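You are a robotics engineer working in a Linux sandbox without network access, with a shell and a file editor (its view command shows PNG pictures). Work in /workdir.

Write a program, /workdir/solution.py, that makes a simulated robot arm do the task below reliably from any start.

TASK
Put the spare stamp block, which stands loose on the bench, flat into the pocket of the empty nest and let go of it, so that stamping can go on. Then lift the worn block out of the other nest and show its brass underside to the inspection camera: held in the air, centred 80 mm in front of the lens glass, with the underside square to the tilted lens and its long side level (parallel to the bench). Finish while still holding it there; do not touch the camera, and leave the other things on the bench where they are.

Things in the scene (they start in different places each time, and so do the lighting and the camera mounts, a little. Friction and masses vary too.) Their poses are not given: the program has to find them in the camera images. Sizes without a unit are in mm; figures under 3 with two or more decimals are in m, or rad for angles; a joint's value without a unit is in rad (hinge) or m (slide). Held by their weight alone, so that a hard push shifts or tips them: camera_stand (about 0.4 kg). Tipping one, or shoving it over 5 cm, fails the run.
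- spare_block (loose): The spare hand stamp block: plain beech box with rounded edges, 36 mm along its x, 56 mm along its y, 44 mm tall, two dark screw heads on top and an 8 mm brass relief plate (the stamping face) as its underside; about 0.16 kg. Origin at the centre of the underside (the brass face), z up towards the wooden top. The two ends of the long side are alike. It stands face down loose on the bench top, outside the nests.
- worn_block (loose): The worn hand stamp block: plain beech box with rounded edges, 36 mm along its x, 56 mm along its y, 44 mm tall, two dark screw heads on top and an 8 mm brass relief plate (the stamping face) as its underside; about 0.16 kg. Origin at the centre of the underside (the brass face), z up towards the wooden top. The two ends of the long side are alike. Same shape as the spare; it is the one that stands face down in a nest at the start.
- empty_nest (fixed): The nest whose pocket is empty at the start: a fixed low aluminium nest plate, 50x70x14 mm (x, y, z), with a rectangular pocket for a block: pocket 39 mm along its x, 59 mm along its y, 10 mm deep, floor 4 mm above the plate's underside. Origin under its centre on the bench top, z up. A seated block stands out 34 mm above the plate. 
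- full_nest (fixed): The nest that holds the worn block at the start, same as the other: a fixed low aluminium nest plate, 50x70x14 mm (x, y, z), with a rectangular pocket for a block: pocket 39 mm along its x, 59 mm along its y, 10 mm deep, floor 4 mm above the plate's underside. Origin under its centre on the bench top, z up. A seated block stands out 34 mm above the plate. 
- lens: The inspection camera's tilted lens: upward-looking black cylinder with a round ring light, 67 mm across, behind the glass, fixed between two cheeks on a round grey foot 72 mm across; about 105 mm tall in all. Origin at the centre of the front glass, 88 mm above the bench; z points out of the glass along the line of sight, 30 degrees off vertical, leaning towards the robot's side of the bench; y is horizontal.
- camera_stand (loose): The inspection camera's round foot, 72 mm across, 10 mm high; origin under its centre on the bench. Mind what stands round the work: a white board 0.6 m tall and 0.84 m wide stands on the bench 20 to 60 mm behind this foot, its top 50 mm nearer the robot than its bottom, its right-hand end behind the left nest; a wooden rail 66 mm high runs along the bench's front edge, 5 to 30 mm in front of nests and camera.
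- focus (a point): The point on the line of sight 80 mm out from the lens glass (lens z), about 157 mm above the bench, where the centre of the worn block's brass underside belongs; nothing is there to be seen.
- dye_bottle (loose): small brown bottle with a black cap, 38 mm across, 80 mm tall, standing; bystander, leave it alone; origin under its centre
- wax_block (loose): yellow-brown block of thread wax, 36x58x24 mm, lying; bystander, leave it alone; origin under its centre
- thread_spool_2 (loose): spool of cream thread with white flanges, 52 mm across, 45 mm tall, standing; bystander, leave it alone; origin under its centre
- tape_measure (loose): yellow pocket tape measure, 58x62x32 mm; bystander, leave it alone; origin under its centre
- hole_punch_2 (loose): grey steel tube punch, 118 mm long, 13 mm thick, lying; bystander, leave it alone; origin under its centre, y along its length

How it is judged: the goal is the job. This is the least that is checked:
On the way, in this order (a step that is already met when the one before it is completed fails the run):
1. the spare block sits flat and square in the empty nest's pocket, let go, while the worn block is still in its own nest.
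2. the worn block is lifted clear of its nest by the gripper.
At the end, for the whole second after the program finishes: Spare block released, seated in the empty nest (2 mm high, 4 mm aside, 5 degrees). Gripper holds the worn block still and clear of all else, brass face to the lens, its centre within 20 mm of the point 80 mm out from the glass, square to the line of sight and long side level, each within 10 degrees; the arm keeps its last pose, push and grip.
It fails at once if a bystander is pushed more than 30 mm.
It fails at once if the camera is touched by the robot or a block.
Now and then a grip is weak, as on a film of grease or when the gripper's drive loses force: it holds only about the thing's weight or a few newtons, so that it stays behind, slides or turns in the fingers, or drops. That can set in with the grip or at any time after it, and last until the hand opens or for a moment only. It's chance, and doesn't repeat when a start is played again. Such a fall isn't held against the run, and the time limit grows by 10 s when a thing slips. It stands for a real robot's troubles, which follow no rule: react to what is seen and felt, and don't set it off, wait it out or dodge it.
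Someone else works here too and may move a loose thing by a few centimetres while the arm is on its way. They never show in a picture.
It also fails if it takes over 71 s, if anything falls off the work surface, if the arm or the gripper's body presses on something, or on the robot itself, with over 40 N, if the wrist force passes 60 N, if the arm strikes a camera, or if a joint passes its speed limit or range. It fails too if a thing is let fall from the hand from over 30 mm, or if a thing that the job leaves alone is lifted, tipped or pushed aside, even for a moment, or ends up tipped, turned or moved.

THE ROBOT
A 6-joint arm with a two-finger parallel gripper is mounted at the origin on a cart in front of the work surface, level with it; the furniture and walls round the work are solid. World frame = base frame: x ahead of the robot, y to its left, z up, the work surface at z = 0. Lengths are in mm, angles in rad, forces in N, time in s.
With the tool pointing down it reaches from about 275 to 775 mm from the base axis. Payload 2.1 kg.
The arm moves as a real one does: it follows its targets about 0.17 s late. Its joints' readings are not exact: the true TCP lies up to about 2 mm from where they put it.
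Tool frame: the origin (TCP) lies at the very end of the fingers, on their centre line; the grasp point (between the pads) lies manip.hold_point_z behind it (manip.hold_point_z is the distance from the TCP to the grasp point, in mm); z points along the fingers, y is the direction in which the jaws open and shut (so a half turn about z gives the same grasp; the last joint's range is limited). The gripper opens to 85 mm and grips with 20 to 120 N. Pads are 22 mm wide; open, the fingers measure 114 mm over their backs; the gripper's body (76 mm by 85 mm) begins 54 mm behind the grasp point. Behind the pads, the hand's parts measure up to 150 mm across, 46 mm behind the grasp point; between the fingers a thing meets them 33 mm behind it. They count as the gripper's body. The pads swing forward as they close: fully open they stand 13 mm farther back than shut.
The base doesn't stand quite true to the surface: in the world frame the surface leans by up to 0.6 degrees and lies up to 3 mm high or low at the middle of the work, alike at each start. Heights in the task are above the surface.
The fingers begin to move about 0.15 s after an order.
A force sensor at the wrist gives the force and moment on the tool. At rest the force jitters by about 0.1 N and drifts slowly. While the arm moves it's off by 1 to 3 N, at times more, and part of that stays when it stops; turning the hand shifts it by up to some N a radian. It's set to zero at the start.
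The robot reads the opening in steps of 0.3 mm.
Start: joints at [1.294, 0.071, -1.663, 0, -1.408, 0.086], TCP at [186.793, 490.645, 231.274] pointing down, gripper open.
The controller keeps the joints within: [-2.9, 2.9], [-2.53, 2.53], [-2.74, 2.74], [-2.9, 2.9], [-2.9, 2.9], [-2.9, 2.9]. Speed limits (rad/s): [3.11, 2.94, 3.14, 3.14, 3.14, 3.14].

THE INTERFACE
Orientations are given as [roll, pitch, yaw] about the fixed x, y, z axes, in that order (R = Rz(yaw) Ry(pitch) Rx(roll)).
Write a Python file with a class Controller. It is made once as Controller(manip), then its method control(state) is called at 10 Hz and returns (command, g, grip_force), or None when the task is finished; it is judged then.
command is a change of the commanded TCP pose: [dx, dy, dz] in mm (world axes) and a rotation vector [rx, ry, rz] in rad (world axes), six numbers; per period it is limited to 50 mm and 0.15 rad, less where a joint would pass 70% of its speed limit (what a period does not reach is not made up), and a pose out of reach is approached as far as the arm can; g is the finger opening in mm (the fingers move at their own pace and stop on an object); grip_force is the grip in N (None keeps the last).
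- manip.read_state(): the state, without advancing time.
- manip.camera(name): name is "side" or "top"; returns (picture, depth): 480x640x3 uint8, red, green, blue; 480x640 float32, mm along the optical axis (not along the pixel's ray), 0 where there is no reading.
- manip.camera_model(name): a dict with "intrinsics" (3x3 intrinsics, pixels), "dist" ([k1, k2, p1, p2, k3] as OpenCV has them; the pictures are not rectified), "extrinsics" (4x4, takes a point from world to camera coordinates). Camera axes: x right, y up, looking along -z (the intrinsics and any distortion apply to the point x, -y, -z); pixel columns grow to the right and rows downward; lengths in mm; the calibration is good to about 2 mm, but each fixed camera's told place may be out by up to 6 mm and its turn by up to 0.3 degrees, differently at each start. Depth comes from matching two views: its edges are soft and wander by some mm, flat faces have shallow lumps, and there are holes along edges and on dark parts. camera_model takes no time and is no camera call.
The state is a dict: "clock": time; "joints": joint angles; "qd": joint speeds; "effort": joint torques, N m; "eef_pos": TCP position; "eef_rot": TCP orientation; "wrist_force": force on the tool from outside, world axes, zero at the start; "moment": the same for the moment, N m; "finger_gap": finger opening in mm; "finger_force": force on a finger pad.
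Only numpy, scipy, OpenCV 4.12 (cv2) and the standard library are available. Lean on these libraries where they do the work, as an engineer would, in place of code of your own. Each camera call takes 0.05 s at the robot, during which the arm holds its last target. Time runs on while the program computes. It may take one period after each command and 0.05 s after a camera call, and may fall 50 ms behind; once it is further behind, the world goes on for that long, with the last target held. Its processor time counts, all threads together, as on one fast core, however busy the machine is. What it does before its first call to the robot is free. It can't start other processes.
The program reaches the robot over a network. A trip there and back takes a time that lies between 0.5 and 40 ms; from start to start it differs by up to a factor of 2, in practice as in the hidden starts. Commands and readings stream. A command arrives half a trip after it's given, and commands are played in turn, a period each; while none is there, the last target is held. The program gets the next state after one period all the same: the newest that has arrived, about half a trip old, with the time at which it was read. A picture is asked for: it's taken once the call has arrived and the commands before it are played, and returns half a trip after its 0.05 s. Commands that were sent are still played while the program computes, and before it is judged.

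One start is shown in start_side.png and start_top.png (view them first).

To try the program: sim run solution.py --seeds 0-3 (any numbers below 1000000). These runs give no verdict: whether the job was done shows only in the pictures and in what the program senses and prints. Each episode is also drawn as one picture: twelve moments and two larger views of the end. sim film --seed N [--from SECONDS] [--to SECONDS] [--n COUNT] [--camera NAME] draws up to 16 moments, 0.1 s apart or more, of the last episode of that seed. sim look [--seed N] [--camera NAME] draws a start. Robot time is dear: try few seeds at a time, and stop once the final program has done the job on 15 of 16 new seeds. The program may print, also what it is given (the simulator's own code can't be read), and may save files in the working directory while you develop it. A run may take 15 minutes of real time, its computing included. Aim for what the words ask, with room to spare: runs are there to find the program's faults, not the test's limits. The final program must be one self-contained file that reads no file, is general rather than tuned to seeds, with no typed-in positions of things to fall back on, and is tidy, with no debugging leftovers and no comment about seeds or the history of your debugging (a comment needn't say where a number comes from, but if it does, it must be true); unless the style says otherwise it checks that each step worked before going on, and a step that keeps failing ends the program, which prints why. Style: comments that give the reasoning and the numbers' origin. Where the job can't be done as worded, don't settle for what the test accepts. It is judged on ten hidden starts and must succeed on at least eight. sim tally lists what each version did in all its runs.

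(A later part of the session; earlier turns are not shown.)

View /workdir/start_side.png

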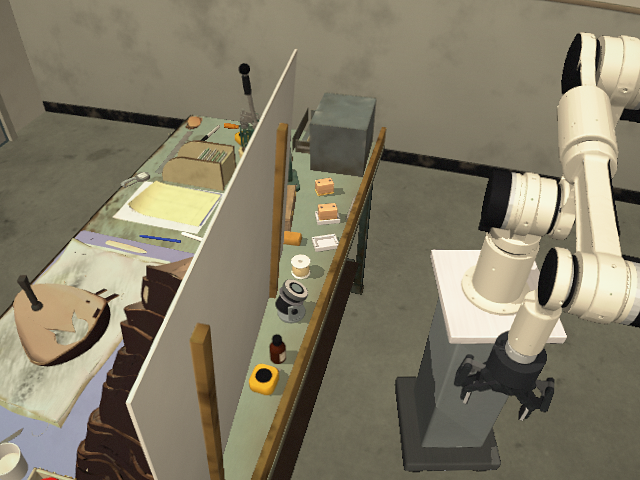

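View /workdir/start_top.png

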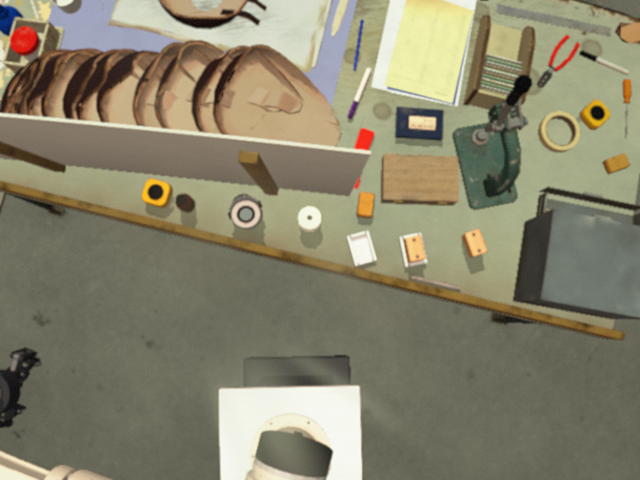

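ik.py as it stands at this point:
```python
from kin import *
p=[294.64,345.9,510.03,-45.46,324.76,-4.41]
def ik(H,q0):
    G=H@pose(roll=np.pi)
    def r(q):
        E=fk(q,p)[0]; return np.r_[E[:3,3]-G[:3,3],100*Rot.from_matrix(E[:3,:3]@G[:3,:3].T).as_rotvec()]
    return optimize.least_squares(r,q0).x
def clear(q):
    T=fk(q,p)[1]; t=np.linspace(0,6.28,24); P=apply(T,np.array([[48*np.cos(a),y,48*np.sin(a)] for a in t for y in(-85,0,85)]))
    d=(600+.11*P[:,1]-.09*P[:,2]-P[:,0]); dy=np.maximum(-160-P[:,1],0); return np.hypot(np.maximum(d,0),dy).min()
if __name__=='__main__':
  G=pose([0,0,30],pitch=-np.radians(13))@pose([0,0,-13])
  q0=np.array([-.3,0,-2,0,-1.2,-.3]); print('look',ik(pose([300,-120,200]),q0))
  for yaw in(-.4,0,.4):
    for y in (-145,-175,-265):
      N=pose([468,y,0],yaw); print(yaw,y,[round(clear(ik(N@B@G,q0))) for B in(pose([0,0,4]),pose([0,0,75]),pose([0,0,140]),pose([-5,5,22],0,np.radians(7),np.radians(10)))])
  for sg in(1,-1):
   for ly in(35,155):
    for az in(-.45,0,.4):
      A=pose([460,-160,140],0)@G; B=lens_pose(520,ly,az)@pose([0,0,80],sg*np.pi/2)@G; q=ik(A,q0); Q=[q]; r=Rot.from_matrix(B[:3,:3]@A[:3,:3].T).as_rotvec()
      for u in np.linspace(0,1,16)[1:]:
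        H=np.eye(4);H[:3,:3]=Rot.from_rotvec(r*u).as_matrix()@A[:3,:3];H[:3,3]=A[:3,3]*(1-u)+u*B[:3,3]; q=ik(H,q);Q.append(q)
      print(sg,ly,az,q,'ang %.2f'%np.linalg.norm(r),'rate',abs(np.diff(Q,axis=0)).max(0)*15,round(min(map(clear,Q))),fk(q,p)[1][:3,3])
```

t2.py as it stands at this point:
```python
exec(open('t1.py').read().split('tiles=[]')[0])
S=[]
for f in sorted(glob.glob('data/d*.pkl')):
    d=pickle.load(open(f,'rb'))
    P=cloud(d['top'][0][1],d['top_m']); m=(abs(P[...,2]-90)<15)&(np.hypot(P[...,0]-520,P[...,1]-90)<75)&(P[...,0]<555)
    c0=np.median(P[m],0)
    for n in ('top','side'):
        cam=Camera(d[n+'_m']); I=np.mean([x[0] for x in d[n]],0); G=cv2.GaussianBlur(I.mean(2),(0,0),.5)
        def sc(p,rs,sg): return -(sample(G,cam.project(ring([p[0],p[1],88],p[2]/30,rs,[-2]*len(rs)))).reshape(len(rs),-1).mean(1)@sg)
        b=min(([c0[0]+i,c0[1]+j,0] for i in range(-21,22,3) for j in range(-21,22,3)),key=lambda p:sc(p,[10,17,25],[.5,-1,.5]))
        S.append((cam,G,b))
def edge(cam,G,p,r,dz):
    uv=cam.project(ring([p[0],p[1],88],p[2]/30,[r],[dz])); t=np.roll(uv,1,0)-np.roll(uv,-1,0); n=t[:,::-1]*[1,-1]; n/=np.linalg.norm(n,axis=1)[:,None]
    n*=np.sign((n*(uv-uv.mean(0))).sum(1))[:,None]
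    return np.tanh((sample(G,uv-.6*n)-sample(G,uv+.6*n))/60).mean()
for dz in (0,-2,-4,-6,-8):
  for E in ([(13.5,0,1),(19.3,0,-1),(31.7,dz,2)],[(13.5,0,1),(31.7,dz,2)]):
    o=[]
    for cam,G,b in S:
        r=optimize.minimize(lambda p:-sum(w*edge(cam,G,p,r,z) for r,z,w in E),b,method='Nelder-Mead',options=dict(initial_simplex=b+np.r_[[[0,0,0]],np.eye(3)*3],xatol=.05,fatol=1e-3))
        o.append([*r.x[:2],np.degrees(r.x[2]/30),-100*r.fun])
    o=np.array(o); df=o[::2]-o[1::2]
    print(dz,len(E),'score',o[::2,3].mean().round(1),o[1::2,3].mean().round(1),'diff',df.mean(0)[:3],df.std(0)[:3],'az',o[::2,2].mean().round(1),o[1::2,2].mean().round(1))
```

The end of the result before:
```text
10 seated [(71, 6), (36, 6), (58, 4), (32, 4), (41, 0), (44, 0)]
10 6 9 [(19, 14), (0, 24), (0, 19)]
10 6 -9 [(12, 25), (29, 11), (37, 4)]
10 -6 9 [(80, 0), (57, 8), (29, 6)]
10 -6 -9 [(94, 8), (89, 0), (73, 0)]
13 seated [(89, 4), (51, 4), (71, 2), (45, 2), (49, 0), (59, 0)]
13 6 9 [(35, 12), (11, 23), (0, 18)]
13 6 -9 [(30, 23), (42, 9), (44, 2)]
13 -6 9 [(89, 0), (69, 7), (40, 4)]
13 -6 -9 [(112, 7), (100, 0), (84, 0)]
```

```bash
cd /workdir; cat > ik3.py <<'E'
from ik import *
S=[]
for f in sorted(glob.glob('data/d*.pkl')):
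    d=pickle.load(open(f,'rb')); top=View(Camera(d['top_m']),d['top'][:3])
    bl=sorted(find_blocks(top),key=lambda T:T[1,3]); ne=find_empty_nest(top)
    E=[]
    for y in np.arange(-120,60,10.):
        xs=np.arange(380,500,.5); P=np.c_[xs,0*xs+y,0*xs+66]; w=sample(top.warm,top.camera.project(P)); k=np.flatnonzero(w>.4)
        if len(k): E.append((y,xs[k[-1]]))
    c=np.polyfit(*np.array(E).T,1); n=np.array([1,-c[0]])/np.hypot(1,c[0]); e=c[1]*n[0]
    for N in (bl[1],ne):
        S.append((N,n,e))
    L=max((bl[1],ne),key=lambda T:T[1,3]); print(c,L[:2,3],round(heading(L),2),'gap',((apply(L,UNIT_BOX*NEST)[:,:2]@n).min()-e).round(1))
def hand(gap):
    P=[]
    for w,a,z0,z1 in((22,gap+29,0,38),(39,gap+29,38,73),(27,gap+50,40,50),(27,min(150,gap+85),50,73),(76,85,73,120)):
        P+=[[x*w/2,y*a/2,z] for x in(-1,1) for y in np.linspace(-1,1,5) for z in np.linspace(z0,z1,6)]
    return np.array(P)
def rail(n,e,H,gap):
    P=apply(H,hand(gap)); return np.hypot(np.maximum(P[:,:2]@n-e,0),np.maximum(P[:,2]-66,0)).min()
q0=np.array([-.3,0,-2,0,-1.2,-.3])
for lean,h in((7,33),(10,33),(13,33)):
  G=pose([0,0,h],pitch=-np.radians(lean))@pose([0,0,-13])
  print(lean,'seated',np.min([(clear(ik(shifted(N,[0,0,75])@G,q0)),rail(n,e,shifted(N,[0,0,4])@G,56)) for N,n,e in S],0))
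  for pt in(6,-6):
    for ro in(9,-9):
        s=np.array([np.sign(pt),-np.sign(ro),0])
        B=pose(s*[29.5,19.5,0]+[0,0,9],0,np.radians(pt),np.radians(ro))@pose(-s*[28,18,0])
        print('  ',pt,ro,np.min([(clear(ik(N@B@G,q0)),rail(n,e,N@B@G,36)) for N,n,e in S],0))
E
python3 ik3.py
```

```text
[  0.27 446.93] [ 452.45 -143.96] -0.09 gap 4.4
[  0.27 454.25] [ 451.1  -175.18] -0.26 gap 7.8
[  0.28 456.69] [ 461.52 -169.09] -0.35 gap 12.7
[  0.27 457.63] [ 458.03 -167.25] -0.3 gap 8.7
[  0.28 450.96] [ 456.56 -155.2 ] -0.16 gap 9.1
[  0.28 446.22] [ 452.04 -153.97] 0.3 gap 3.5
[  0.27 452.89] [ 456.41 -151.37] 0.03 gap 2.3
[  0.27 456.37] [ 462.41 -161.74] -0.03 gap 8.4
[  0.27 444.1 ] [ 447.7  -156.47] -0.29 gap 8.5
[  0.27 448.96] [ 459.21 -159.38] 0.14 gap 9.1
[  0.27 445.57] [ 455.21 -168.2 ] -0.12 gap 15.1
[  0.27 449.44] [ 459.29 -151.36] -0.34 gap 11.9
[  0.27 453.59] [ 459.52 -144.64] -0.02 gap 3.6
[  0.27 450.55] [ 453.84 -169.37] 0.22 gap 4.9
[  0.28 446.06] [ 443.43 -172.35] -0.31 gap 7.5
[  0.27 451.62] [ 452.42 -172.34] 0.21 gap 3.6
[  0.27 451.83] [ 463.41 -166.96] -0.27 gap 19.8
[  0.27 452.53] [ 451.56 -170.43] 0.33 gap 0.5
[  0.28 452.16] [ 455.5  -147.88] -0.28 gap 8.2
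[  0.27 455.67] [ 465.4  -154.15] -0.32 gap 13.3
[  0.27 447.95] [ 444.36 -161.68] 0.06 gap -3.0
[  0.28 454.93] [ 460.46 -162.78] -0.29 gap 13.3
7 seated [6.44 0.  ]
   6 9 [ 0.   20.74]
   6 -9 [0.   6.07]
   -6 9 [36.74  6.33]
   -6 -9 [63.98  0.  ]
10 seated [17.62  0.  ]
   6 9 [ 0.   19.12]
   6 -9 [1.42 4.94]
   -6 9 [50.92  4.77]
   -6 -9 [79.52  0.  ]
13 seated [32.66  0.  ]
   6 9 [ 6.65 17.52]
   6 -9 [18.48  3.76]
   -6 9 [62.91  3.26]
   -6 -9 [88.21  0.  ]
```

```bash
cd /workdir; cat > solution.py <<'E'
"""Seat the spare stamp block in the empty nest, then show the worn one to the inspection camera.

The top camera gives the layout. The side camera, which still sees the work when the arm is over
it, checks each step and measures how a block sits in the hand. The pocket leaves only 1.5 mm a
side, less than the cameras and the arm are good for, so its walls are found by touch.

Units are mm, rad, N and s. Poses are 4x4 matrices. A block's or nest's frame has its origin under
its centre, x along its LONG side and z up. The hand's frame is the tool frame turned over, so that
an upright hand and an upright block have parallel axes, with the jaws along y.
"""
import itertools
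from collections import namedtuple

import cv2
import numpy as np
from scipy import ndimage, optimize
from scipy.spatial.transform import Rotation


def pose(xyz=(0, 0, 0), yaw=0.0, pitch=0.0, roll=0.0):
    T = np.eye(4)
    T[:3, :3] = Rotation.from_euler("xyz", [roll, pitch, yaw]).as_matrix()
    T[:3, 3] = xyz
    return T


def shifted(T, offset):
    T = T.copy()
    T[:3, 3] += offset
    return T


def apply(T, points):
    return points @ T[:3, :3].T + T[:3, 3]


def heading(T):
    """Yaw of the long side. Both ends are alike, so take the one that points away from the robot."""
    return (np.arctan2(T[1, 0], T[0, 0]) + np.pi / 2) % np.pi - np.pi / 2


def difference(start, end):
    """Shift and rotation vector, in world axes, that take one pose to the other."""
    return np.r_[end[:3, 3] - start[:3, 3], Rotation.from_matrix(end[:3, :3] @ start[:3, :3].T).as_rotvec()]


def apart(A, B):
    return np.linalg.norm(A[:2, 3] - B[:2, 3])


def box(length, width, bottom, top):
    return np.array(list(itertools.product((-length / 2, length / 2), (-width / 2, width / 2), (bottom, top))))


def grid(half, step):
    line = np.arange(-half, half + step / 2, step)
    return np.array(list(itertools.product(line, line)))


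UP = np.array([0.0, 0.0, 1.0])
PERIOD = 0.1

# Sizes from the task.
BLOCK_HALF = np.array([28.0, 18.0, 0.0])
POCKET_HALF = np.array([29.5, 19.5, 0.0])
BLOCK_HEIGHT, FLOOR, RIM = 44.0, 4.0, 14.0
PAD_HALF = 11.0
LENS_HEIGHT, LENS_TILT, FOCUS = 88.0, np.radians(30), 80.0
REACH = (275.0, 775.0)

# Outlines as the cameras see them. The rounded edges take about 1.5 mm off the block, and the
# nest's rim hides the lowest 6 mm of a seated one (both fitted to pictures).
BLOCK = box(54.5, 34.5, 0.5, 43.5)
SEATED_BLOCK = box(54.5, 34.5, 6.0, 43.5)
NEST = box(70.5, 50.5, 0.0, RIM)
# The circles on the lens, measured in pictures: radius, height over the glass, and weight (positive
# where the inside is the brighter). They are the glass, the black bezel and the ring light.
LENS_EDGES = np.array([[13.5, 0.0, 0.25], [19.3, 0.0, -0.25], [31.7, -2.5, 0.5]])
CIRCLE = np.array([[np.cos(a), np.sin(a), 0.0] for a in np.linspace(0, 2 * np.pi, 32, endpoint=False)])

# The wrist housing, 325 mm up the tool, reaches about 85 mm ahead of an upright hand and would
# strike the board's end. Leaning 13 degrees towards the robot draws it back by 73 mm; much more
# would bring the knuckles down on the rail. The pads hold the upper half of the block, which keeps
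# their tips 10 mm over a nest's rim.
LEAN = np.radians(13)
PINCH = 34.0 * UP
GRIP = pose(PINCH, pitch=-LEAN) @ pose(-13.0 * UP)      # the hand in the frame of the block it holds
GRIP_FORCE = 70.0
HOVER = 42.0            # hand this far over the grip: the fingertips clear the block by about 20 mm
CARRY_LOW = 36.0        # underside of a carried block: over a nest, with room to sag in the fingers
CARRY_HIGH = 78.0       # the same over a seated block (48 mm) or the rail (66 mm)
# In front of the bench and upright: from here the arm hides nothing from the top camera.
LOOKOUT = pose([300.0, -120.0, 200.0])
TRIES = 5

Block = namedtuple("Block", "pose shape")


class Setback(Exception):
    """A step did not work, and may be tried again."""


class Failure(Exception):
    """The job cannot be finished."""


# ---------------------------------------------------------------------------------------- vision

def sample(image, pixels):
    return ndimage.map_coordinates(image, [pixels[..., 1], pixels[..., 0]], order=1, mode="nearest")


def climb(score, start, steps):
    """The nearest maximum of score(parameters) and its value; steps gives each parameter's scale."""
    start, steps, n = np.asarray(start, float), np.asarray(steps, float), len(start)
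    simplex = np.r_[np.zeros((1, n)), np.eye(n)] - 1 / (n + 1)
    best = optimize.minimize(lambda x: -score(start + x * steps), np.zeros(n), method="Nelder-Mead",
                             options=dict(initial_simplex=simplex, xatol=0.04, fatol=1.0, maxfev=60 * n))
    return start + best.x * steps, -best.fun


def in_reach(points):
    radius = np.hypot(points[..., 0], points[..., 1])
    return (radius > REACH[0]) & (radius < REACH[1]) & (points[..., 0] > 0)


def lens_pose(x, y, yaw):
    return pose([x, y, LENS_HEIGHT], yaw, -LENS_TILT)


def slipped(along, up, pitch):
    """A block's pose relative to where it was gripped: the jaws leave it these three freedoms."""
    return pose(PINCH + [along, 0, up], pitch=pitch) @ pose(-PINCH)


class Camera:
    def __init__(self, model):
        flip = np.diag([1.0, -1.0, -1.0])       # to OpenCV's camera axes
        self.K, self.dist = model["intrinsics"], model["dist"]
        self.R = flip @ model["extrinsics"][:3, :3]
        self.place = -self.R.T @ flip @ model["extrinsics"][:3, 3]
        self.bench_tint = None

    def project(self, points):
        local = (np.reshape(points, (-1, 3)) - self.place) @ self.R.T
        return cv2.projectPoints(local, np.zeros(3), np.zeros(3), self.K, self.dist)[0][:, 0]

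    def rays(self, pixels):
        flat = cv2.undistortPoints(np.reshape(pixels, (-1, 1, 2)).astype(float), self.K, self.dist)[:, 0]
        return np.c_[flat, np.ones(len(flat))] @ self.R

    def at_height(self, pixels, z):
        rays = self.rays(pixels)
        return self.place + rays * (z - self.place[2]) / rays[:, 2:]


class View:
    """A picture, with the means to fit known shapes to it.

    Depth is too lumpy for anything but telling things apart by height, so poses come from
    outlines. These are sought in log colour ratios, taken relative to the bench's own, which
    neither shadows nor the colour of the light change.
    """

    def __init__(self, camera, frames):
        self.camera = camera
        colour = sum(picture.astype(np.float32) for picture, _ in frames) / len(frames)
        readings = sum((depth > 0).astype(np.float32) for _, depth in frames)
        self.depth = sum(depth for _, depth in frames) / np.maximum(readings, 1)
        self.grey = cv2.GaussianBlur(cv2.cvtColor(colour, cv2.COLOR_RGB2GRAY), (0, 0), 0.5)
        red, green, blue = cv2.split(cv2.log(colour + 8))
        if camera.bench_tint is None:
            v, u = np.mgrid[:480:6, :640:6].reshape(2, -1)
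            points = self.points(u, v)
            bench = in_reach(points) & (abs(points[:, 2]) < 15) & (points[:, 0] < 600)
            camera.bench_tint = [np.median(c[v[bench], u[bench]]) for c in (red - blue, green - blue)]
        # Measured against the bench: red/blue is up by 0.2 to 0.55 on beech; green/blue is down by
        # about 0.17 on aluminium, up by at most 0.25 on beech and by over 0.35 on rail and wax.
        warm, yellow = red - blue - camera.bench_tint[0], green - blue - camera.bench_tint[1]
        self.beech = cv2.GaussianBlur(np.clip((warm - 0.03) / 0.3, 0, 1), (0, 0), 0.6)
        self.metal = cv2.GaussianBlur(np.clip(-yellow / 0.18, 0, 1), (0, 0), 0.6)
        clutter = ndimage.binary_opening(yellow > 0.28, np.ones((4, 4))).astype(np.uint8)
        self.usable = 1 - cv2.dilate(clutter, np.ones((5, 5))).astype(np.float32)

    def points(self, u, v):
        return self.camera.place + self.camera.rays(np.c_[u, v]) * self.depth[v, u, None]

    def hull(self, T, shape):
        return cv2.convexHull(self.camera.project(apply(T, shape)).astype(np.float32))[:, 0]

    def ignore(self, block):
        """Keep one block's edges out of the fit of the other."""
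        corners = self.hull(*block).round().astype(np.int32)
        cv2.fillConvexPoly(self.usable, corners, 0)
        cv2.polylines(self.usable, [corners], True, 0, 3)

    def patches(self, mask, height, length, width):
        """Level poses of the patches in a top view that have about this footprint and height range."""
        mask = cv2.morphologyEx(mask.astype(np.uint8), cv2.MORPH_CLOSE, np.ones((3, 3)))
        mask = cv2.morphologyEx(mask, cv2.MORPH_OPEN, cv2.getStructuringElement(cv2.MORPH_ELLIPSE, (11, 11)))
        labels, _ = ndimage.label(mask)
        for label, (rows, columns) in enumerate(ndimage.find_objects(labels), 1):
            v, u = np.nonzero((labels[rows, columns] == label) & (self.depth[rows, columns] > 0))
            u, v = u + columns.start, v + rows.start
            if not 150 < len(u) < 1500:
                continue
            z = np.percentile(self.points(u, v)[:, 2], 65)
            flat = self.camera.at_height(np.c_[u, v], 0.7 * z)[:, :2].astype(np.float32)
            centre, (a, b), angle = cv2.minAreaRect(flat)
            if (in_reach(np.array(centre)) and height[0] < z < height[1]
                    and abs(max(a, b) - length) < 14 and abs(min(a, b) - width) < 14):
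                yield pose([*centre, 0], np.radians(angle if a > b else angle + 90))

    def match(self, T, shape, cue, slides=np.zeros((1, 2)), span=0.8):
        """Mean fall of the cue across a shape's outline (0.7 at best), for each slide in pixels."""
        corners = self.hull(T, shape)
        sides = np.roll(corners, -1, axis=0) - corners
        lengths = np.linalg.norm(sides, axis=1) + 1e-6
        along = np.linspace(0.1, 0.9, 14)
        points = (corners[:, None] + along[:, None] * sides[:, None]).reshape(-1, 2) + slides[:, None]
        outward = span * np.repeat(sides[:, ::-1] * [1, -1] / lengths[:, None], len(along), axis=0)
        fall = (sample(cue, points - outward) - sample(cue, points + outward)) * sample(self.usable, points)
        return fall @ np.repeat(lengths / lengths.sum() / len(along), len(along))

    def best_slide(self, T, scores, slides):
        """Where, at its own height, the best of these slides in the picture puts a pose."""
        return self.camera.at_height(self.camera.project(T[:3, 3]) + slides[scores.argmax()], T[2, 3])[0]

    def fit_level(self, guess, shape, cue, search):
        """Pose and score of a level shape at the guess's height, within search pixels of it."""
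        slides = grid(search, 1.0)
        x, y, z = self.best_slide(guess, self.match(guess, shape, cue, slides, 1.5), slides)
        (x, y, yaw), score = climb(lambda p: self.match(pose([p[0], p[1], z], p[2]), shape, cue)[0],
                                   [x, y, heading(guess)], [2, 2, 0.07])
        return pose([x, y, z], heading(pose(yaw=yaw))), score

    def fit_held(self, gripped):
        """How a block has slipped from the pose it was gripped in, and the score of that fit."""
        centre = self.camera.project(gripped[:3, 3])
        per_mm = self.camera.project(apply(gripped, np.eye(3)[[0, 2]])) - centre
        offsets = grid(24, 3.0)
        pitches = np.radians([0, -12, 12, -24, 24])
        scores = np.array([self.match(gripped @ slipped(0, 0, p), BLOCK, self.beech, offsets @ per_mm, 1.5)
                           for p in pitches])
        i, j = np.unravel_index(scores.argmax(), scores.shape)
        return climb(lambda p: self.match(gripped @ slipped(*p), BLOCK, self.beech)[0],
                     [*offsets[j], pitches[i]], [2, 2, 0.08])

    def fit_finger(self, hand):
        """How far along the hand's x the near pad shows from where it should, and how clearly.

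        The pad cuts a dark stripe of known width out of the block's beech face.
        """
        side = np.sign((self.camera.place - hand[:3, 3]) @ hand[:3, 1])
        across = np.arange(-30, 30.1, 0.25)
        points = np.array([[x, side * (BLOCK_HALF[1] + 3.5), z] for z in (7, 10, 13, 16) for x in across])
        profile = sample(self.beech, self.camera.project(apply(hand, points))).reshape(4, -1).mean(axis=0)
        offsets = np.arange(-14, 14.1, 0.25)
        scores = sum(np.interp(offsets + edge * (PAD_HALF + 3), across, profile)
                     - np.interp(offsets + edge * (PAD_HALF - 3), across, profile) for edge in (-1, 1)) / 2
        return offsets[scores.argmax()], scores.max()

    def match_lens(self, T, slides=np.zeros((1, 2)), span=1.6):
        rings = np.array([[CIRCLE * (r + side * span) + z * UP for r, z, _ in LENS_EDGES] for side in (-1, 1)])
        pixels = self.camera.project(apply(T, rings)).reshape(2, len(LENS_EDGES), 1, -1, 2)
        inside, outside = sample(self.grey, pixels + slides[:, None])
        return LENS_EDGES[:, 2] @ np.tanh((inside - outside) / 60).mean(axis=-1)

    def fit_lens(self, guess, search):
        slides = grid(search, 1.0)
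        x, y, _ = self.best_slide(guess, self.match_lens(guess, slides, 2.5), slides)
        found, score = climb(lambda p: self.match_lens(lens_pose(*p))[0], [x, y, heading(guess)], [2, 2, 0.2])
        return lens_pose(*found), score


def find_lens(top, side):
    """The lens as each camera sees it: the best match of its circles among all that is as high."""
    v, u = np.mgrid[:480:3, :640:3].reshape(2, -1)
    points = top.points(u, v)
    keep = in_reach(points) & (abs(points[:, 2] - LENS_HEIGHT) < 18)
    if not keep.any():
        raise Setback("nothing as high as the lens is in view")
    guess = lens_pose(*np.median(points[keep, :2], axis=0), 0)
    slides = np.c_[u, v][keep] - top.camera.project(guess[:3, 3])
    x, y, _ = top.best_slide(guess, top.match_lens(guess, slides, 3.0), slides)
    above, above_score = top.fit_lens(lens_pose(x, y, 0), 2)
    beside, beside_score = side.fit_lens(above, 10)
    if min(above_score, beside_score) < 0.5:        # a clear view scores about 0.8
        raise Setback("the lens is not in view")
    return above, beside


def find_empty_nest(top):
    fits = [top.fit_level(T, NEST, top.metal, 2) for T in top.patches(top.metal > 0.45, (-15, 28), 70, 50)]
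    if not fits:
        raise Setback("no empty nest is in view")
    return max(fits, key=lambda fit: fit[1])[0]


def find_blocks(top):
    """The upright blocks, as if they stood on the bench, best match first."""
    mask = (top.beech > 0.33) & (top.usable > 0)
    fits = [top.fit_level(T, BLOCK, top.beech, 2) for T in top.patches(mask, (24, 80), 60, 40)]
    return [T for T, score in sorted(fits, key=lambda fit: -fit[1]) if score > 0.3]


def rim_around(top, T):
    """How much aluminium shows where a nest's rim would be if the block were seated."""
    ring = np.array([[x, y, RIM] for x, y in itertools.product(np.linspace(-32, 32, 9), (-22, 22))])
    return sample(top.metal, top.camera.project(apply(T, ring))).mean()


def stance(top, side, T):
    """What a block seen from above stands on: the side view gives its height along the top view's ray."""
    pixel = top.camera.project(T[:3, 3] + BLOCK_HEIGHT / 2 * UP)

    def at(z):
        return pose(top.camera.at_height(pixel, z + BLOCK_HEIGHT / 2)[0] - BLOCK_HEIGHT / 2 * UP, heading(T))

    options = [Block(at(0), BLOCK), Block(at(FLOOR), SEATED_BLOCK)]
    options += [Block(at(z), BLOCK) for z in ((FLOOR + RIM) / 2, RIM)]
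    return max(options, key=lambda block: side.match(*block, side.beech, grid(0.5, 0.25)).max())


# ------------------------------------------------------------------------------------------- job

class Controller:
    """The job is a generator that yields one motion command a period."""

    def __init__(self, manip):
        self.manip = manip
        self.cameras = {name: Camera(manip.camera_model(name)) for name in ("top", "side")}
        self.state = self.target = None
        self.opening = 85.0
        self.held = None            # pose of the held block in the hand's frame
        self.nest = self.lens = self.spare = self.worn = None
        self.free_spot = None       # where the spare stood: clear bench to set a block down on
        self.clues, self.correction = [], np.zeros(3)
        self.job = self.run()

    def control(self, state):
        self.state = state
        try:
            return next(self.job), self.opening, GRIP_FORCE
        except StopIteration:
            print("Done: the spare is seated and the worn block is held before the lens.")
        except Failure as why:
            print("Gave up:", why)
        return None

    def run(self):
        self.target = self.hand()
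        yield from self.persist(self.learn_layout)
        yield from self.persist(self.seat_spare)
        yield from self.persist(self.show_worn)

    def persist(self, step):
        for attempt in range(TRIES):
            try:
                if attempt:
                    yield from self.recover()
                yield from step()
                return
            except Setback as why:
                print(f"{self.state['clock']:.1f} s, {step.__name__}: {why}")
        raise Failure(f"{step.__name__} failed {TRIES} times")

    # ---- motion

    def hand(self):
        return pose(self.state["eef_pos"], *self.state["eef_rot"][::-1]) @ pose(roll=np.pi)

    def block(self):
        return self.hand() @ self.held

    def command(self, target):
        change, self.target = difference(self.target, target), target
        yield change
        if self.held is not None and self.state["finger_gap"] < 28:
            self.held = None
            raise Setback("the block has left the fingers")

    def wait(self, seconds):
        for _ in range(round(seconds / PERIOD)):
            yield from self.command(self.target)

    def move(self, goal, speed=350.0):
        """A smooth straight move, drawn back at once if the hand meets anything.

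        Its peaks (speed, 1 rad/s, 1 m/s^2) keep the joints under the controller's limits, so no
        part of a command is lost and self.target stays what the arm is really told.
        """
        start, change = self.target, difference(self.target, goal)
        distance, angle = np.linalg.norm(change[:3]), np.linalg.norm(change[3:])
        duration = max(1.5 * distance / speed, 1.5 * angle, np.sqrt(6 * distance / 1000), np.sqrt(angle), 0.2)
        limit = np.linalg.norm(self.state["wrist_force"]) + 14
        for t in np.linspace(0, 1, int(np.ceil(duration / PERIOD)) + 1)[1:]:
            part = change * t * t * (3 - 2 * t)
            target = shifted(start, part[:3])
            target[:3, :3] = Rotation.from_rotvec(part[3:]).as_matrix() @ start[:3, :3]
            yield from self.command(target)
            if np.linalg.norm(self.state["wrist_force"]) > limit:
                yield from self.command(shifted(self.hand(), -5 * change[:3] / max(distance, 5)))
                yield from self.wait(0.4)
                raise Setback("the hand ran into something")

    def move_block(self, goal, speed=350.0):
        yield from self.move(goal @ np.linalg.inv(self.held), speed)

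    def feel(self, direction, travel, threshold):
        """Creep along a direction until something pushes back; returns whether it did.

        At 8 mm/s the arm's lag carries it some 2 mm past the touch, which is 10 to 25 N at its
        measured stiffness. Sideways pushes are read from the moment about the sensor, 0.2 m above
        the block: it is several times quieter than the force, so a wall is felt before even a
        weak grip gives way.
        """
        yield from self.wait(0.3)
        before = self.state
        lever = np.cross(-0.2 * UP, -direction)
        for _ in range(int(travel / 0.8) + 2):
            yield from self.command(shifted(self.target, 0.8 * direction))
            if abs(direction[2]) > 0.5:
                push = (before["wrist_force"] - self.state["wrist_force"]) @ direction
            else:
                push = (self.state["moment"] - before["moment"]) @ lever / (lever @ lever)
            if push > threshold:
                yield from self.command(shifted(self.target, -0.8 * direction))
                yield from self.wait(0.2)
                return True
        return False

    def let_go(self):
        self.held, self.opening = None, 52.0
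        yield from self.move(self.hand())       # take the load off first
        yield from self.wait(0.4)
        if self.state["finger_gap"] < 45:
            raise Setback("the fingers did not open")

    # ---- looking

    def look(self, name, frames=1):
        return View(self.cameras[name], [self.manip.camera(name) for _ in range(frames)])

    def withdraw(self):
        """Rise clear of the blocks and the rail, then draw back out of the top camera's way."""
        yield from self.move(shifted(self.target, max(0, 95 - self.target[2, 3]) * UP))
        yield from self.move(LOOKOUT)
        yield from self.wait(0.2)

    def calibrate(self, direction, error):
        """Take in that the cameras put things `error` short of the truth along a level direction.

        Each look gives one direction only, so all are solved together by least squares, with a
        slight pull to zero for a direction not yet measured.
        """
        self.clues.append([*direction[:2], error + self.correction @ direction])
        clues = np.array(self.clues + [[0.2, 0, 0], [0, 0.2, 0]])
        change = np.r_[np.linalg.lstsq(clues[:, :2], clues[:, 2], rcond=None)[0], 0] - self.correction
        self.correction += change
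        for camera in self.cameras.values():
            camera.place += change
        for T in (self.nest, self.lens, self.free_spot, self.spare.pose, self.worn.pose):
            T[:3, 3] += change

    def learn_layout(self):
        top, side = self.look("top", 3), self.look("side", 2)
        above, beside = find_lens(top, side)
        nest, blocks = find_empty_nest(top), find_blocks(top)[:2]
        if len(blocks) < 2:
            raise Setback("two blocks are not in view")
        spare, worn = sorted(blocks, key=lambda T: rim_around(top, T))
        # The cameras' told places disagree by up to 20 mm. Move each half way to the other, going
        # by the spare and the nest, where it matters most.
        rough = beside[:3, 3] - above[:3, 3]
        gap = np.mean([side.fit_level(shifted(T, rough), shape, cue, 3)[0][:3, 3] - T[:3, 3]
                       for T, shape, cue in ((spare, BLOCK, side.beech), (nest, NEST, side.metal))], axis=0)
        top.camera.place += gap / 2
        side.camera.place -= gap / 2
        self.nest, self.free_spot = shifted(nest, gap / 2), shifted(spare, gap / 2)
        self.spare = Block(self.free_spot.copy(), BLOCK)
        worn, _ = top.fit_level(shifted(worn, gap / 2 + FLOOR * UP), SEATED_BLOCK, top.beech, 1)
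        self.worn = Block(worn, SEATED_BLOCK)
        self.lens = lens_pose(*(above + beside)[:2, 3] / 2, heading(beside))
        yield from ()

    def survey(self):
        """Find the blocks and the lens anew. Only one block is handled at a time; the other has not moved."""
        yield from self.withdraw()
        top, side = self.look("top", 2), self.look("side", 2)
        above, beside = find_lens(top, side)
        # The side view is the more oblique to the lens, and so the surer of its heading.
        self.lens = lens_pose(*(above + beside)[:2, 3] / 2, heading(beside))
        resting = self.spare if self.spare_seated() else self.worn
        top.ignore(resting)
        side.ignore(resting)
        blocks = [T for T in find_blocks(top) if apart(T, resting.pose) > 20]
        if not blocks:
            raise Setback("the block is not standing anywhere in view")
        if resting is self.spare:
            self.worn = stance(top, side, blocks[0])
        else:
            self.spare = stance(top, side, blocks[0])

    def spare_seated(self):
        twist = heading(np.linalg.inv(self.nest) @ self.spare.pose)
        return self.spare.shape is SEATED_BLOCK and apart(self.spare.pose, self.nest) < 3.5 and abs(twist) < np.radians(5)

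    def inspect_grip(self, other, calibrate=False):
        """Measure how the block sits in the fingers; returns its slip (along, up, pitch)."""
        yield from self.wait(0.3)
        side, hand = self.look("side"), self.hand()
        side.ignore(other)
        if calibrate:
            offset, contrast = side.fit_finger(hand)
            if contrast > 0.5:
                self.calibrate(pose(yaw=heading(hand))[:3, 0], -offset)
        slip, score = side.fit_held(hand @ np.linalg.inv(GRIP))
        if score < 0.2:
            raise Setback("the block is not seen in the fingers")
        self.held = np.linalg.inv(GRIP) @ slipped(*slip)
        return slip

    # ---- steps

    def pick(self, block, other):
        """Grip a block, after a last look from just above it, in case it has been moved."""
        # Until the cameras are calibrated they may be 10 mm out; after that, a narrow opening
        # keeps the knuckles off the rail.
        self.opening = 54.0 if len(self.clues) > 1 and block.shape is SEATED_BLOCK else 72.0
        yield from self.move(shifted(block.pose @ GRIP, (110 - block.pose[2, 3] - GRIP[2, 3]) * UP), 450)
        yield from self.move(shifted(block.pose @ GRIP, HOVER * UP))
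        yield from self.wait(0.2)
        side = self.look("side")
        side.ignore(other)
        seen, score = side.fit_level(*block, side.beech, 2)
        if score < 0.3 or apart(seen, block.pose) > 7:
            raise Setback("the block is no longer where it was")
        yield from self.move(block.pose @ GRIP, 120)
        yield from self.wait(0.2)
        self.opening = 0.0
        yield from self.wait(0.7)
        if abs(self.state["finger_gap"] - 2 * BLOCK_HALF[1]) > 3:
            raise Setback("the fingers did not close on the block's width")
        self.held = np.linalg.inv(GRIP)
        if block.pose[2, 3] < 1:
            # The jaws have drawn the block onto their centre line while it is still at bench
            # height, so whatever offset the camera now sees across them is its own error.
            side, true = self.look("side"), self.block()
            side.ignore(other)
            seen, score = side.fit_level(pose([*true[:2, 3], 0], heading(true)), BLOCK, side.beech, 4)
            if score > 0.3:
                across = pose(yaw=heading(true))[:3, 1]
                self.calibrate(across, (true - seen)[:3, 3] @ across)

    def carry(self, place, other):
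        """Lift the block and bring it over a place, no higher than what lies between calls for."""
        start = self.block()
        path = np.linspace(start[:2, 3], place[:2, 3], 30)
        height = CARRY_HIGH if np.linalg.norm(path - other.pose[:2, 3], axis=1).min() < 80 else CARRY_LOW
        yield from self.move(shifted(self.target, max(0, height - start[2, 3]) * UP))
        yield from self.move(pose([*place[:2, 3], height], heading(place)) @ GRIP)

    def find_pocket(self):
        """The pocket's pose as the arm and the held block feel it.

        The block is tipped so that one corner hangs lowest. That corner is lowered into the
        pocket, 6 mm from two walls, and slid against each. The tilts let it sink about 5 mm
        before the underside meets the opposite rim.
        """
        tilt = np.array([np.radians(6), np.radians(9)])
        to_nest = np.linalg.inv(self.nest)

        def corner():
            return apply(to_nest @ self.block(), -BLOCK_HALF)

        start = -POCKET_HALF + [6, 6, RIM + 3]
        yield from self.move_block(self.nest @ pose(start, 0, -tilt[0], tilt[1]) @ pose(BLOCK_HALF), 150)
        if not (yield from self.feel(-UP, 3 + RIM - FLOOR, 2.0)):
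            raise Setback("the block did not touch the nest")
        depth = RIM - corner()[2]
        if depth < 1.5:
            raise Setback("the corner landed on the rim")
        yield from self.move(shifted(self.hand(), 1.2 * UP))
        centre = np.zeros(3)
        for axis in (1, 0):
            inward = self.nest[:3, axis]
            if not (yield from self.feel(-inward, 13, 1.0)):
                raise Setback("the pocket's wall was not felt")
            # The block leans over the wall and meets it at the rim, a little beyond its corner.
            wall = corner()[axis] - (depth - 1.2) * np.tan(tilt[axis])
            centre[axis] = wall + POCKET_HALF[axis]
            yield from self.move(shifted(self.hand(), 1.5 * inward))
        return self.nest @ pose(centre)

    def seat_spare(self):
        if self.spare_seated():
            return
        yield from self.pick(self.spare, self.worn)
        yield from self.carry(self.nest, self.worn)
        yield from self.move(shifted(self.nest, CARRY_LOW * UP) @ GRIP)
        along, up, pitch = yield from self.inspect_grip(self.worn, calibrate=True)
        if abs(along) > 14 or abs(up) > 7 or abs(pitch) > np.radians(6):
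            raise Setback("the block has slipped in the fingers")
        pocket = yield from self.find_pocket()
        yield from self.move_block(shifted(pocket, (RIM + 2) * UP))
        yield from self.feel(-UP, RIM + 2 - FLOOR + 2, 4.0)
        if self.block()[2, 3] > (FLOOR + RIM) / 2:
            raise Setback("the block stopped on the rim")
        yield from self.let_go()
        yield from self.survey()
        if not self.spare_seated():
            raise Setback("the spare is not seen seated")

    def show_worn(self):
        yield from self.pick(self.worn, self.spare)
        yield from self.move(shifted(self.target, (CARRY_LOW - self.worn.pose[2, 3]) * UP))
        along, up, pitch = yield from self.inspect_grip(self.spare, calibrate=True)
        if abs(along) > 14 or abs(up) > 7 or abs(pitch) > np.radians(8):
            raise Setback("the block has slipped in the fingers")
        # Rise over the camera (105 mm) before crossing. Of the two level ways round, this one
        # keeps the last joint well inside its range.
        yield from self.move(shifted(self.target, (130 - CARRY_LOW) * UP))
        for _ in range(4):
            shown = self.lens @ pose(FOCUS * UP, np.pi / 2)
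            yield from self.move_block(shown)
            yield from self.wait(0.2)
            yield from self.inspect_grip(self.spare)
            error = difference(self.block(), shown)
            if np.linalg.norm(error[:3]) < 6 and np.linalg.norm(error[3:]) < np.radians(4):
                return
        raise Setback("the block does not stay put in the fingers")

    def recover(self):
        """Set down whatever is held, on clear bench, and look at the scene again."""
        if self.held is not None:
            other = self.spare if self.spare_seated() else self.worn
            yield from self.carry(self.free_spot, other)
            yield from self.inspect_grip(other)
            lowest = apply(self.block(), BLOCK)[:, 2].min()
            yield from self.move(shifted(self.target, (6 - lowest) * UP), 150)
            yield from self.feel(-UP, 12, 2.0)
        if self.opening == 0:
            yield from self.let_go()
        yield from self.survey()
E
cat > dev.py <<'E'
# development wrapper: records states, pictures and fit results around solution.py
import sys,pickle,importlib.util,numpy as np,traceback
spec=importlib.util.spec_from_file_location('sol','/workdir/solution.py'); S=importlib.util.module_from_spec(spec); spec.loader.exec_module(S)
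np.set_printoptions(precision=1,suppress=True,linewidth=200)
C=[None]
def say(*a): print('%5.1f'%C[0].state['clock'],*a)
def P(T): return np.r_[T[:3,3],np.degrees(S.heading(T))]
def wrap(obj,name,fmt):
    f=getattr(obj,name)
    def g(*a,**k):
        r=f(*a,**k); say(name,fmt(r,*a)); return r
    setattr(obj,name,g)
wrap(S.View,'fit_held',lambda r,*a:'%s %.2f pad %.0f'%(r[0]*[1,1,57.3],r[1],C[0].state['finger_force']))
wrap(S.View,'fit_finger',lambda r,*a:'%.1f %.2f'%r)
wrap(S,'stance',lambda r,*a:'%s seated=%s nest %s'%(P(r.pose),r.shape is S.SEATED_BLOCK,P(C[0].nest)))
class M:
    def __init__(s,m): s.m=m; s.pics=[]
    def camera_model(s,n): return s.m.camera_model(n)
    def camera(s,n):
        r=s.m.camera(n); c=C[0]; s.pics.append((n,c.state['clock'],c.hand(),c.cameras[n].place.copy(),r[0],r[1].astype('f2'))); return r
class Controller(S.Controller):
    def __init__(s,m):
        C[0]=s; super().__init__(M(m)); s.log=[]
    def feel(s,d,tr,th):
        p=s.hand(); r=yield from super().feel(d,tr,th)
        say('feel',d,r,'moved %.1f'%((s.hand()-p)[:3,3]@d),'block in nest',S.apply(np.linalg.inv(s.nest),s.block()[:3,3]),'F',s.state['wrist_force'],'pad %.0f'%s.state['finger_force']); return r
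    def calibrate(s,d,e):
        super().calibrate(d,e); say('cal %.1f'%e,s.correction)
    def find_pocket(s):
        r=yield from super().find_pocket(); say('pocket',(np.linalg.inv(s.nest)@r)[:2,3]); return r
    def control(s,st):
        try: r=super().control(st)
        except Exception: traceback.print_exc(file=sys.stdout); r=None
        s.log.append((st,s.target,s.opening,s.held))
        if r is None:
            k=int(abs(s.manip.camera_model('top')['extrinsics'][0,3])*1000); say('rec',k,'lens',P(s.lens),'q',st['joints'])
            pickle.dump(dict(log=s.log,pics=s.manip.pics,mod={n:s.manip.camera_model(n) for n in s.cameras},nest=s.nest,lens=s.lens),open('/workdir/rec/r%d.pkl'%k,'wb'))
        return r
E
cat > off.py <<'E'
import pickle,glob,time,numpy as np,solution as S
np.set_printoptions(precision=1,suppress=True,linewidth=200)
P=lambda T:np.r_[T[:3,3],np.degrees(S.heading(T))]
class M:
    def __init__(s,d): s.d=d;s.k=0
    def camera_model(s,n): return s.d[n+'_m']
    def camera(s,n): s.k+=1; return s.d[n][s.k%4]
for f in sorted(glob.glob('data/d*.pkl')):
    c=S.Controller(M(pickle.load(open(f,'rb')))); t=time.process_time(); list(c.learn_layout()); t=time.process_time()-t
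    top,side=c.look('top',2),c.look('side',2); bl=S.find_blocks(top)
    print(f[5:-4],'%.2f'%t,P(c.spare.pose),P(c.worn.pose),P(c.nest),P(c.lens),[(round(float(S.rim_around(top,b)),2),float(S.stance(top,side,b).pose[2,3].round())) for b in sorted(bl,key=lambda T:T[1,3])])
E
OMP_NUM_THREADS=1 python3 off.py
```

```text
d00 0.12 [ 478.7 -422.3    0.   -46.5] [ 440.4 -282.7    4.    17.7] [ 454.  -149.3    0.    -5.1] [522.3  53.2  88.    8.7] [(0.03, 0.0), (0.3, 4.0)]
d01 0.10 [ 470.1 -417.7    0.   -32. ] [ 433.2 -292.1    4.     2.4] [ 450.9 -176.4    0.   -15.2] [529.9 114.8  88.  -22.9] [(0.01, 0.0), (0.45, 4.0)]
d02 0.10 [ 436.6 -403.7    0.    28.3] [ 458.2 -162.1    4.   -20.1] [ 467.1 -266.2    0.     7.5] [528.8  75.9  88.  -18.3] [(0.0, 0.0), (0.65, 4.0)]
d03 0.10 [ 482.4 -412.6    0.    39.7] [ 459.6 -158.5    4.   -17. ] [ 464.1 -268.5    0.   -19.2] [535.6  85.   88.   -6.7] [(0.01, -0.0), (0.67, 4.0)]
d04 0.12 [ 456.6 -400.9    0.    35.8] [ 455.4 -154.     4.    -8.6] [ 465.9 -281.8    0.   -12. ] [526.8  55.7  88.    7.5] [(0.02, 0.0), (0.93, 4.0)]
d05 0.10 [ 486.3 -413.3    0.   -33.3] [ 443.4 -287.8    4.    -2.1] [ 456.4 -152.6    0.    16.8] [522.   73.6  88.   -3.6] [(0.02, 0.0), (0.66, 4.0)]
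d40585 0.11 [ 489.3 -394.5    0.    14.3] [ 475.1 -274.1    4.   -18.4] [ 455.8 -150.6    0.     2.2] [530.2 114.4  88.  -14.6] [(0.02, 0.0), (0.7, 4.0)]
d41734 0.11 [ 457.1 -427.2    0.     5.4] [ 457.7 -163.8    4.    -3.2] [ 435.3 -280.8    0.     8.4] [522.6 102.7  88.  -24.1] [(0.0, 0.0), (0.79, 4.0)]
d42769 0.12 [ 436.  -407.6    0.   -55.8] [ 454.7 -281.7    4.    -0.6] [ 452.3 -165.2    0.   -16.7] [522.   74.   88.    6.1] [(0.02, 0.0), (0.59, 4.0)]
d42855 0.11 [ 482.4 -418.8    0.   -37.7] [ 462.1 -278.7    4.    13. ] [ 463.1 -162.4    0.     8. ] [529.6 149.6  88.    0.9] [(0.03, 0.0), (0.47, 4.0)]
d46169 0.12 [ 491.1 -410.7    0.    -3.9] [ 456.4 -174.8    4.    -6.6] [ 435.5 -289.2    0.     3.1] [524.5  32.1  88.  -14.1] [(0.01, 0.0), (0.78, 4.0)]
d48042 0.11 [ 489.2 -431.3    0.   -21.1] [ 455.7 -149.8    4.   -19.3] [ 453.2 -287.2    0.    -7.4] [519.9  99.9  88.   -8.8] [(0.02, 0.0), (0.85, 4.0)]
d50125 0.11 [ 478.3 -405.    -0.   -16.6] [ 450.3 -271.4    4.   -18.9] [ 461.3 -146.8   -0.     0.5] [531.2 117.2  88.  -18.9] [(0.02, 0.0), (0.82, 4.0)]
d57731 0.13 [ 476.9 -408.2   -0.     6.9] [ 457.8 -300.4    4.    -7.6] [ 457.2 -169.9   -0.    13.2] [522.5  66.4  88.   19. ] [(0.01, 0.0), (0.7, 4.0)]
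d62633 0.12 [ 439.9 -436.5    0.    -1.2] [ 471.9 -280.4    4.    -1.7] [ 450.5 -172.7    0.   -20. ] [524.5  69.7  88.  -10.4] [(0.0, 0.0), (0.36, 4.0)]
d64536 0.12 [ 452.1 -429.5   -0.   -18. ] [ 447.8 -271.7    4.     5. ] [ 452.3 -170.7   -0.    11.6] [518.7  73.9  88.   -5.3] [(0.01, 0.0), (0.65, 4.0)]
d67137 0.11 [ 480.  -399.1    0.   -46.3] [ 462.9 -162.4    4.   -15.1] [ 453.2 -284.5    0.    11.6] [530.5  55.3  88.  -11.7] [(0.05, 0.0), (0.77, 4.0)]
d74100 0.10 [ 442.2 -442.    -0.    23.2] [ 451.4 -301.3    4.    -1.2] [ 456.  -170.2   -0.    18.3] [521.   63.9  88.   -4.8] [(0.0, 0.0), (0.21, 4.0)]
d77698 0.09 [ 451.4 -419.1    0.   -13.6] [ 446.9 -287.7    4.   -14.6] [ 454.3 -149.6    0.   -16.3] [533.8  60.7  88.    9.4] [(0.01, 0.0), (0.67, 4.0)]
d80264 0.10 [ 446.4 -401.9    0.   -38.9] [ 458.9 -154.3    4.   -17.5] [ 457.3 -265.3    0.   -16.8] [520.8 149.8  88.   -1.5] [(0.01, 0.0), (0.1, 0.0), (0.63, 4.0)]
d87258 0.09 [ 460.  -425.3    0.    32.3] [ 443.8 -157.7    4.     2.9] [ 442.8 -272.     0.   -13.6] [516.4  75.2  88.   18.9] [(0.01, 0.0), (0.52, 4.0)]
d95851 0.09 [ 462.7 -426.1    0.    -6.1] [ 460.2 -160.2    4.   -16.3] [ 460.5 -275.1    0.   -13.2] [531.2 108.4  88.  -21.3] [(0.01, 0.0), (0.73, 4.0)]
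```

```bash
cd /workdir; cat > t6.py <<'E'
exec(open('off.py').read().split('for f in')[0])
lo=[]
for f in sorted(glob.glob('data/d*.pkl')):
    c=S.Controller(M(pickle.load(open(f,'rb')))); top=c.look('top',2)
    r=[top.fit_level(T,S.BLOCK,top.beech,2) for T in top.patches((top.beech>.33)&(top.usable>0),(24,80),60,40)]
    lo.append(sorted(x[1] for x in r)[-2])
    if len(r)>2: print(f,[(P(a),b) for a,b in r])
print(min(lo))
E
python3 t6.py; sim run dev.py --seeds 1-3
```

```text
data/d80264.pkl [(array([ 713.7, -178.9,    0. ,  -21.3]), np.float64(0.6241624355316162)), (array([ 465.4, -154.3,    0. ,  -17.1]), np.float64(0.6476604342460632)), (array([ 452.4, -401.6,    0. ,  -38.8]), np.float64(0.6266996264457703))]
0.49115243554115295
seed 1: ran (30.6 s, 0.05 s of it while the program computed)
  peaks (forces smoothed over 0.04 s; joint_speed as a share of its limit): {'wrist_N': 20.76, 'joint_speed': 0.43}
  printed:
      6.0 cal -0.1 [-0.1 -0.1  0. ]
      8.9 fit_finger -1.8 0.84
      8.9 cal 1.8 [ 1.5 -1.6  0. ]
      8.9 fit_held [ 3.7 -3.   1.9] 0.56 pad 70
     11.5 feel [-0. -0. -1.] True moved 12.2 block in nest [ 4.6  4.2 12.9] F [-2.6 -0.8 11.9] pad 71
     13.3 feel [-0.1 -1.  -0. ] True moved 6.6 block in nest [ 4.6 -2.3 14.4] F [0.5 6.2 0.1] pad 70
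     15.2 feel [-1.   0.1  0. ] True moved 7.7 block in nest [-2.9 -0.8 15.2] F [ 2.9 -0.2 -1.7] pad 70
     15.4 pocket [-1.6 -1.5]
     18.4 feel [-0. -0. -1.] True moved 12.1 block in nest [-0.5 -1.5  2.8] F [-4.8  0.5 20.3] pad 73
     21.0 stance [ 453.9 -150.8    4.    -4.8] seated=True nest [ 455.5 -150.9    0.    -4.5]
     25.6 fit_finger -0.2 0.73
     25.6 cal 0.2 [ 1.6 -1.5  0. ]
     25.6 fit_held [ 0.8 -1.6  0.9] 0.60 pad 70
     29.2 fit_held [ 0.6 -1.6 -2.2] 0.34 pad 70
    Done: the spare is seated and the worn block is held before the lens.
     29.2 rec 55982 lens [523.9  51.7  88.    8.7] q [-0.  -0.4 -2.3  0.4 -0.9 -2. ]
seed 2: ran (43.45 s, 0.06 s of it while the program computed)
  peaks (forces smoothed over 0.04 s; joint_speed as a share of its limit): {'wrist_N': 30.93, 'joint_speed': 0.48}; upsets: ['spare_block was moved 19 mm at 2.9 s']
  printed:
    4.3 s, seat_spare: the block is no longer where it was
      6.7 stance [ 499.4 -420.9    0.    40.4] seated=False nest [ 464.1 -268.5    0.   -19.1]
     10.8 cal -0.8 [ 0.5 -0.6  0. ]
    11.3 s, seat_spare: the block has left the fingers
     14.5 stance [ 498.3 -421.5    0.    42. ] seated=False nest [ 464.6 -269.1    0.   -19.1]
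     18.6 cal 0.1 [ 0.4 -0.5  0. ]
     21.3 fit_finger 5.8 0.64
     21.3 cal -5.8 [-6.9 -6.5  0. ]
     21.3 fit_held [-11.   -1.7   0.1] 0.52 pad 69
     23.7 feel [-0. -0. -1.] True moved 12.6 block in nest [ 4.5  4.4 13.6] F [-1.3  0.5  8.3] pad 71
     25.8 feel [-0.3 -0.9 -0. ] True moved 8.9 block in nest [ 4.5 -4.4 15.1] F [ 2.1  5.8 -0.1] pad 70
     27.5 feel [-0.9  0.3  0. ] True moved 6.0 block in nest [-1.3 -2.9 15.9] F [ 3.5 -1.8 -1.8] pad 69
     27.7 pocket [ 0.1 -3.4]
     30.6 feel [-0. -0. -1.] True moved 12.4 block in nest [ 0.7 -3.3  3.2] F [-2.8  1.  12.3] pad 72
     33.4 stance [ 457.7 -275.6    4.   -20.3] seated=True nest [ 457.2 -275.     0.   -19.1]
     37.9 fit_finger 0.5 0.84
     37.9 cal -0.5 [-7.3 -6.8  0. ]
     37.9 fit_held [-1.   0.1 -1.5] 0.52 pad 71
     42.1 fit_held [-2.5  1.9 -3.5] 0.41 pad 71
    Done: the spare is seated and the worn block is held before the lens.
     42.1 rec 44713 lens [528.3  78.2  88.   -6.6] q [ 0.3 -0.5 -2.4 -0.  -0.7 -1.2]
seed 3: stopped at 81.00 s: out of time (81.0 s, 0.06 s of it while the program computed)
  peaks (forces smoothed over 0.04 s; joint_speed as a share of its limit): {'wrist_N': 17.38, 'joint_speed': 0.68}; upsets: ['spare_block was moved 25 mm at 2.7 s']
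  printed:
    4.4 s, seat_spare: the block is no longer where it was
      6.8 stance [ 457.4 -396.2    0.   -32.2] seated=False nest [ 451.  -176.3    0.   -15.2]
     10.9 cal 6.7 [3.4 5.5 0. ]
     13.7 fit_finger 4.8 0.84
     13.7 cal -4.8 [-0.6  8.   0. ]
     13.7 fit_held [-3.7 -2.6 -0.3] 0.53 pad 70
     16.3 feel [-0. -0. -1.] True moved 12.2 block in nest [ 4.6  4.3 12.9] F [-2.4 -0.5 11.9] pad 72
     18.2 feel [-0.3 -1.  -0. ] True moved 7.5 block in nest [ 4.6 -3.2 14.4] F [ 2.4  5.6 -1.3] pad 71
     20.0 feel [-1.   0.3  0. ] True moved 6.6 block in nest [-1.9 -1.7 15.3] F [ 5.5 -1.6 -1.9] pad 70
     20.2 pocket [-0.6 -2.3]
     23.2 feel [-0. -0. -1.] True moved 12.8 block in nest [ 0.6 -2.3  2.8] F [-3.   0.4 16.4] pad 73
     25.8 stance [ 448.8 -168.1    4.   -14.7] seated=True nest [ 450.4 -168.4    0.   -15.2]
     30.4 fit_finger 0.5 0.79
     30.4 cal -0.5 [-0.8  8.   0. ]
     30.4 fit_held [ 0.7 -1.6 -0.2] 0.54 pad 70
     33.7 fit_held [19.6 11.  15.8] 0.43 pad 70
     34.8 fit_held [15.2  4.4 -0.1] 0.45 pad 70
     36.0 fit_held [13.6  4.2 13.9] 0.42 pad 75
     37.0 fit_held [17.4 -2.1 30.5] 0.44 pad 75
    37.0 s, show_worn: the block does not stay put in the fingers
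     40.5 fit_held [-1.5 -4.2  3.1] 0.59 pad 75
     42.6 feel [-0. -0. -1.] True moved 13.9 block in nest [  79.2 -227.1    2.4] F [-1.9  0.7  9.1] pad 77
     45.7 stance [ 466.9 -407.9    0.   -31. ] seated=False nest [ 450.2 -168.3    0.   -15.2]
     49.8 cal 0.2 [-0.8  8.1  0. ]
     50.6 fit_finger 0.8 0.72
     50.6 cal -0.8 [-1.   8.3  0. ]
     50.6 fit_held [-0.3 -0.7 -0.5] 0.58 pad 70
     54.7 fit_held [18.9 11.6 13.1] 0.43 pad 70
     55.7 fit_held [23.8  4.9 31.6] 0.45 pad 70
     56.9 fit_held [18.6  1.  -1.5] 0.42 pad 70
     58.4 fit_held [22.3 13.1 18.6] 0.41 pad 70
    58.4 s, show_worn: the block does not stay put in the fingers
     61.7 fit_held [-0.7 -0.  -2.3] 0.57 pad 70
     64.0 feel [-0. -0. -1.] True moved 14.8 block in nest [  81.2 -229.3    2.1] F [-2.5  1.6 11.1] pad 71
     67.2 stance [ 467.4 -410.3    0.   -30. ] seated=False nest [ 450.  -168.     0.   -15.2]
     71.3 cal 0.6 [-1.   8.5  0. ]
     72.1 fit_finger 0.0 0.74
     72.1 cal -0.0 [-1.   8.5  0. ]
     72.1 fit_held [3.8 7.1 2.1] 0.57 pad 70
    72.1 s, show_worn: the block has slipped in the fingers
     72.9 fit_held [4.1 6.8 2.8] 0.56 pad 70
     75.0 feel [-0. -0. -1.] True moved 13.3 block in nest [  82.6 -229.9   -0. ] F [-1.8  0.9 10.3] pad 71
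     78.2 stance [ 470.1 -411.     0.   -30.1] seated=False nest [ 450.  -167.8    0.   -15.2]
seed 1 drawn, picture: /workdir/pics/film_27_1.png
seed 2 drawn, picture: /workdir/pics/film_27_2.png
seed 3 drawn, picture: /workdir/pics/film_27_3.png
3 run
```

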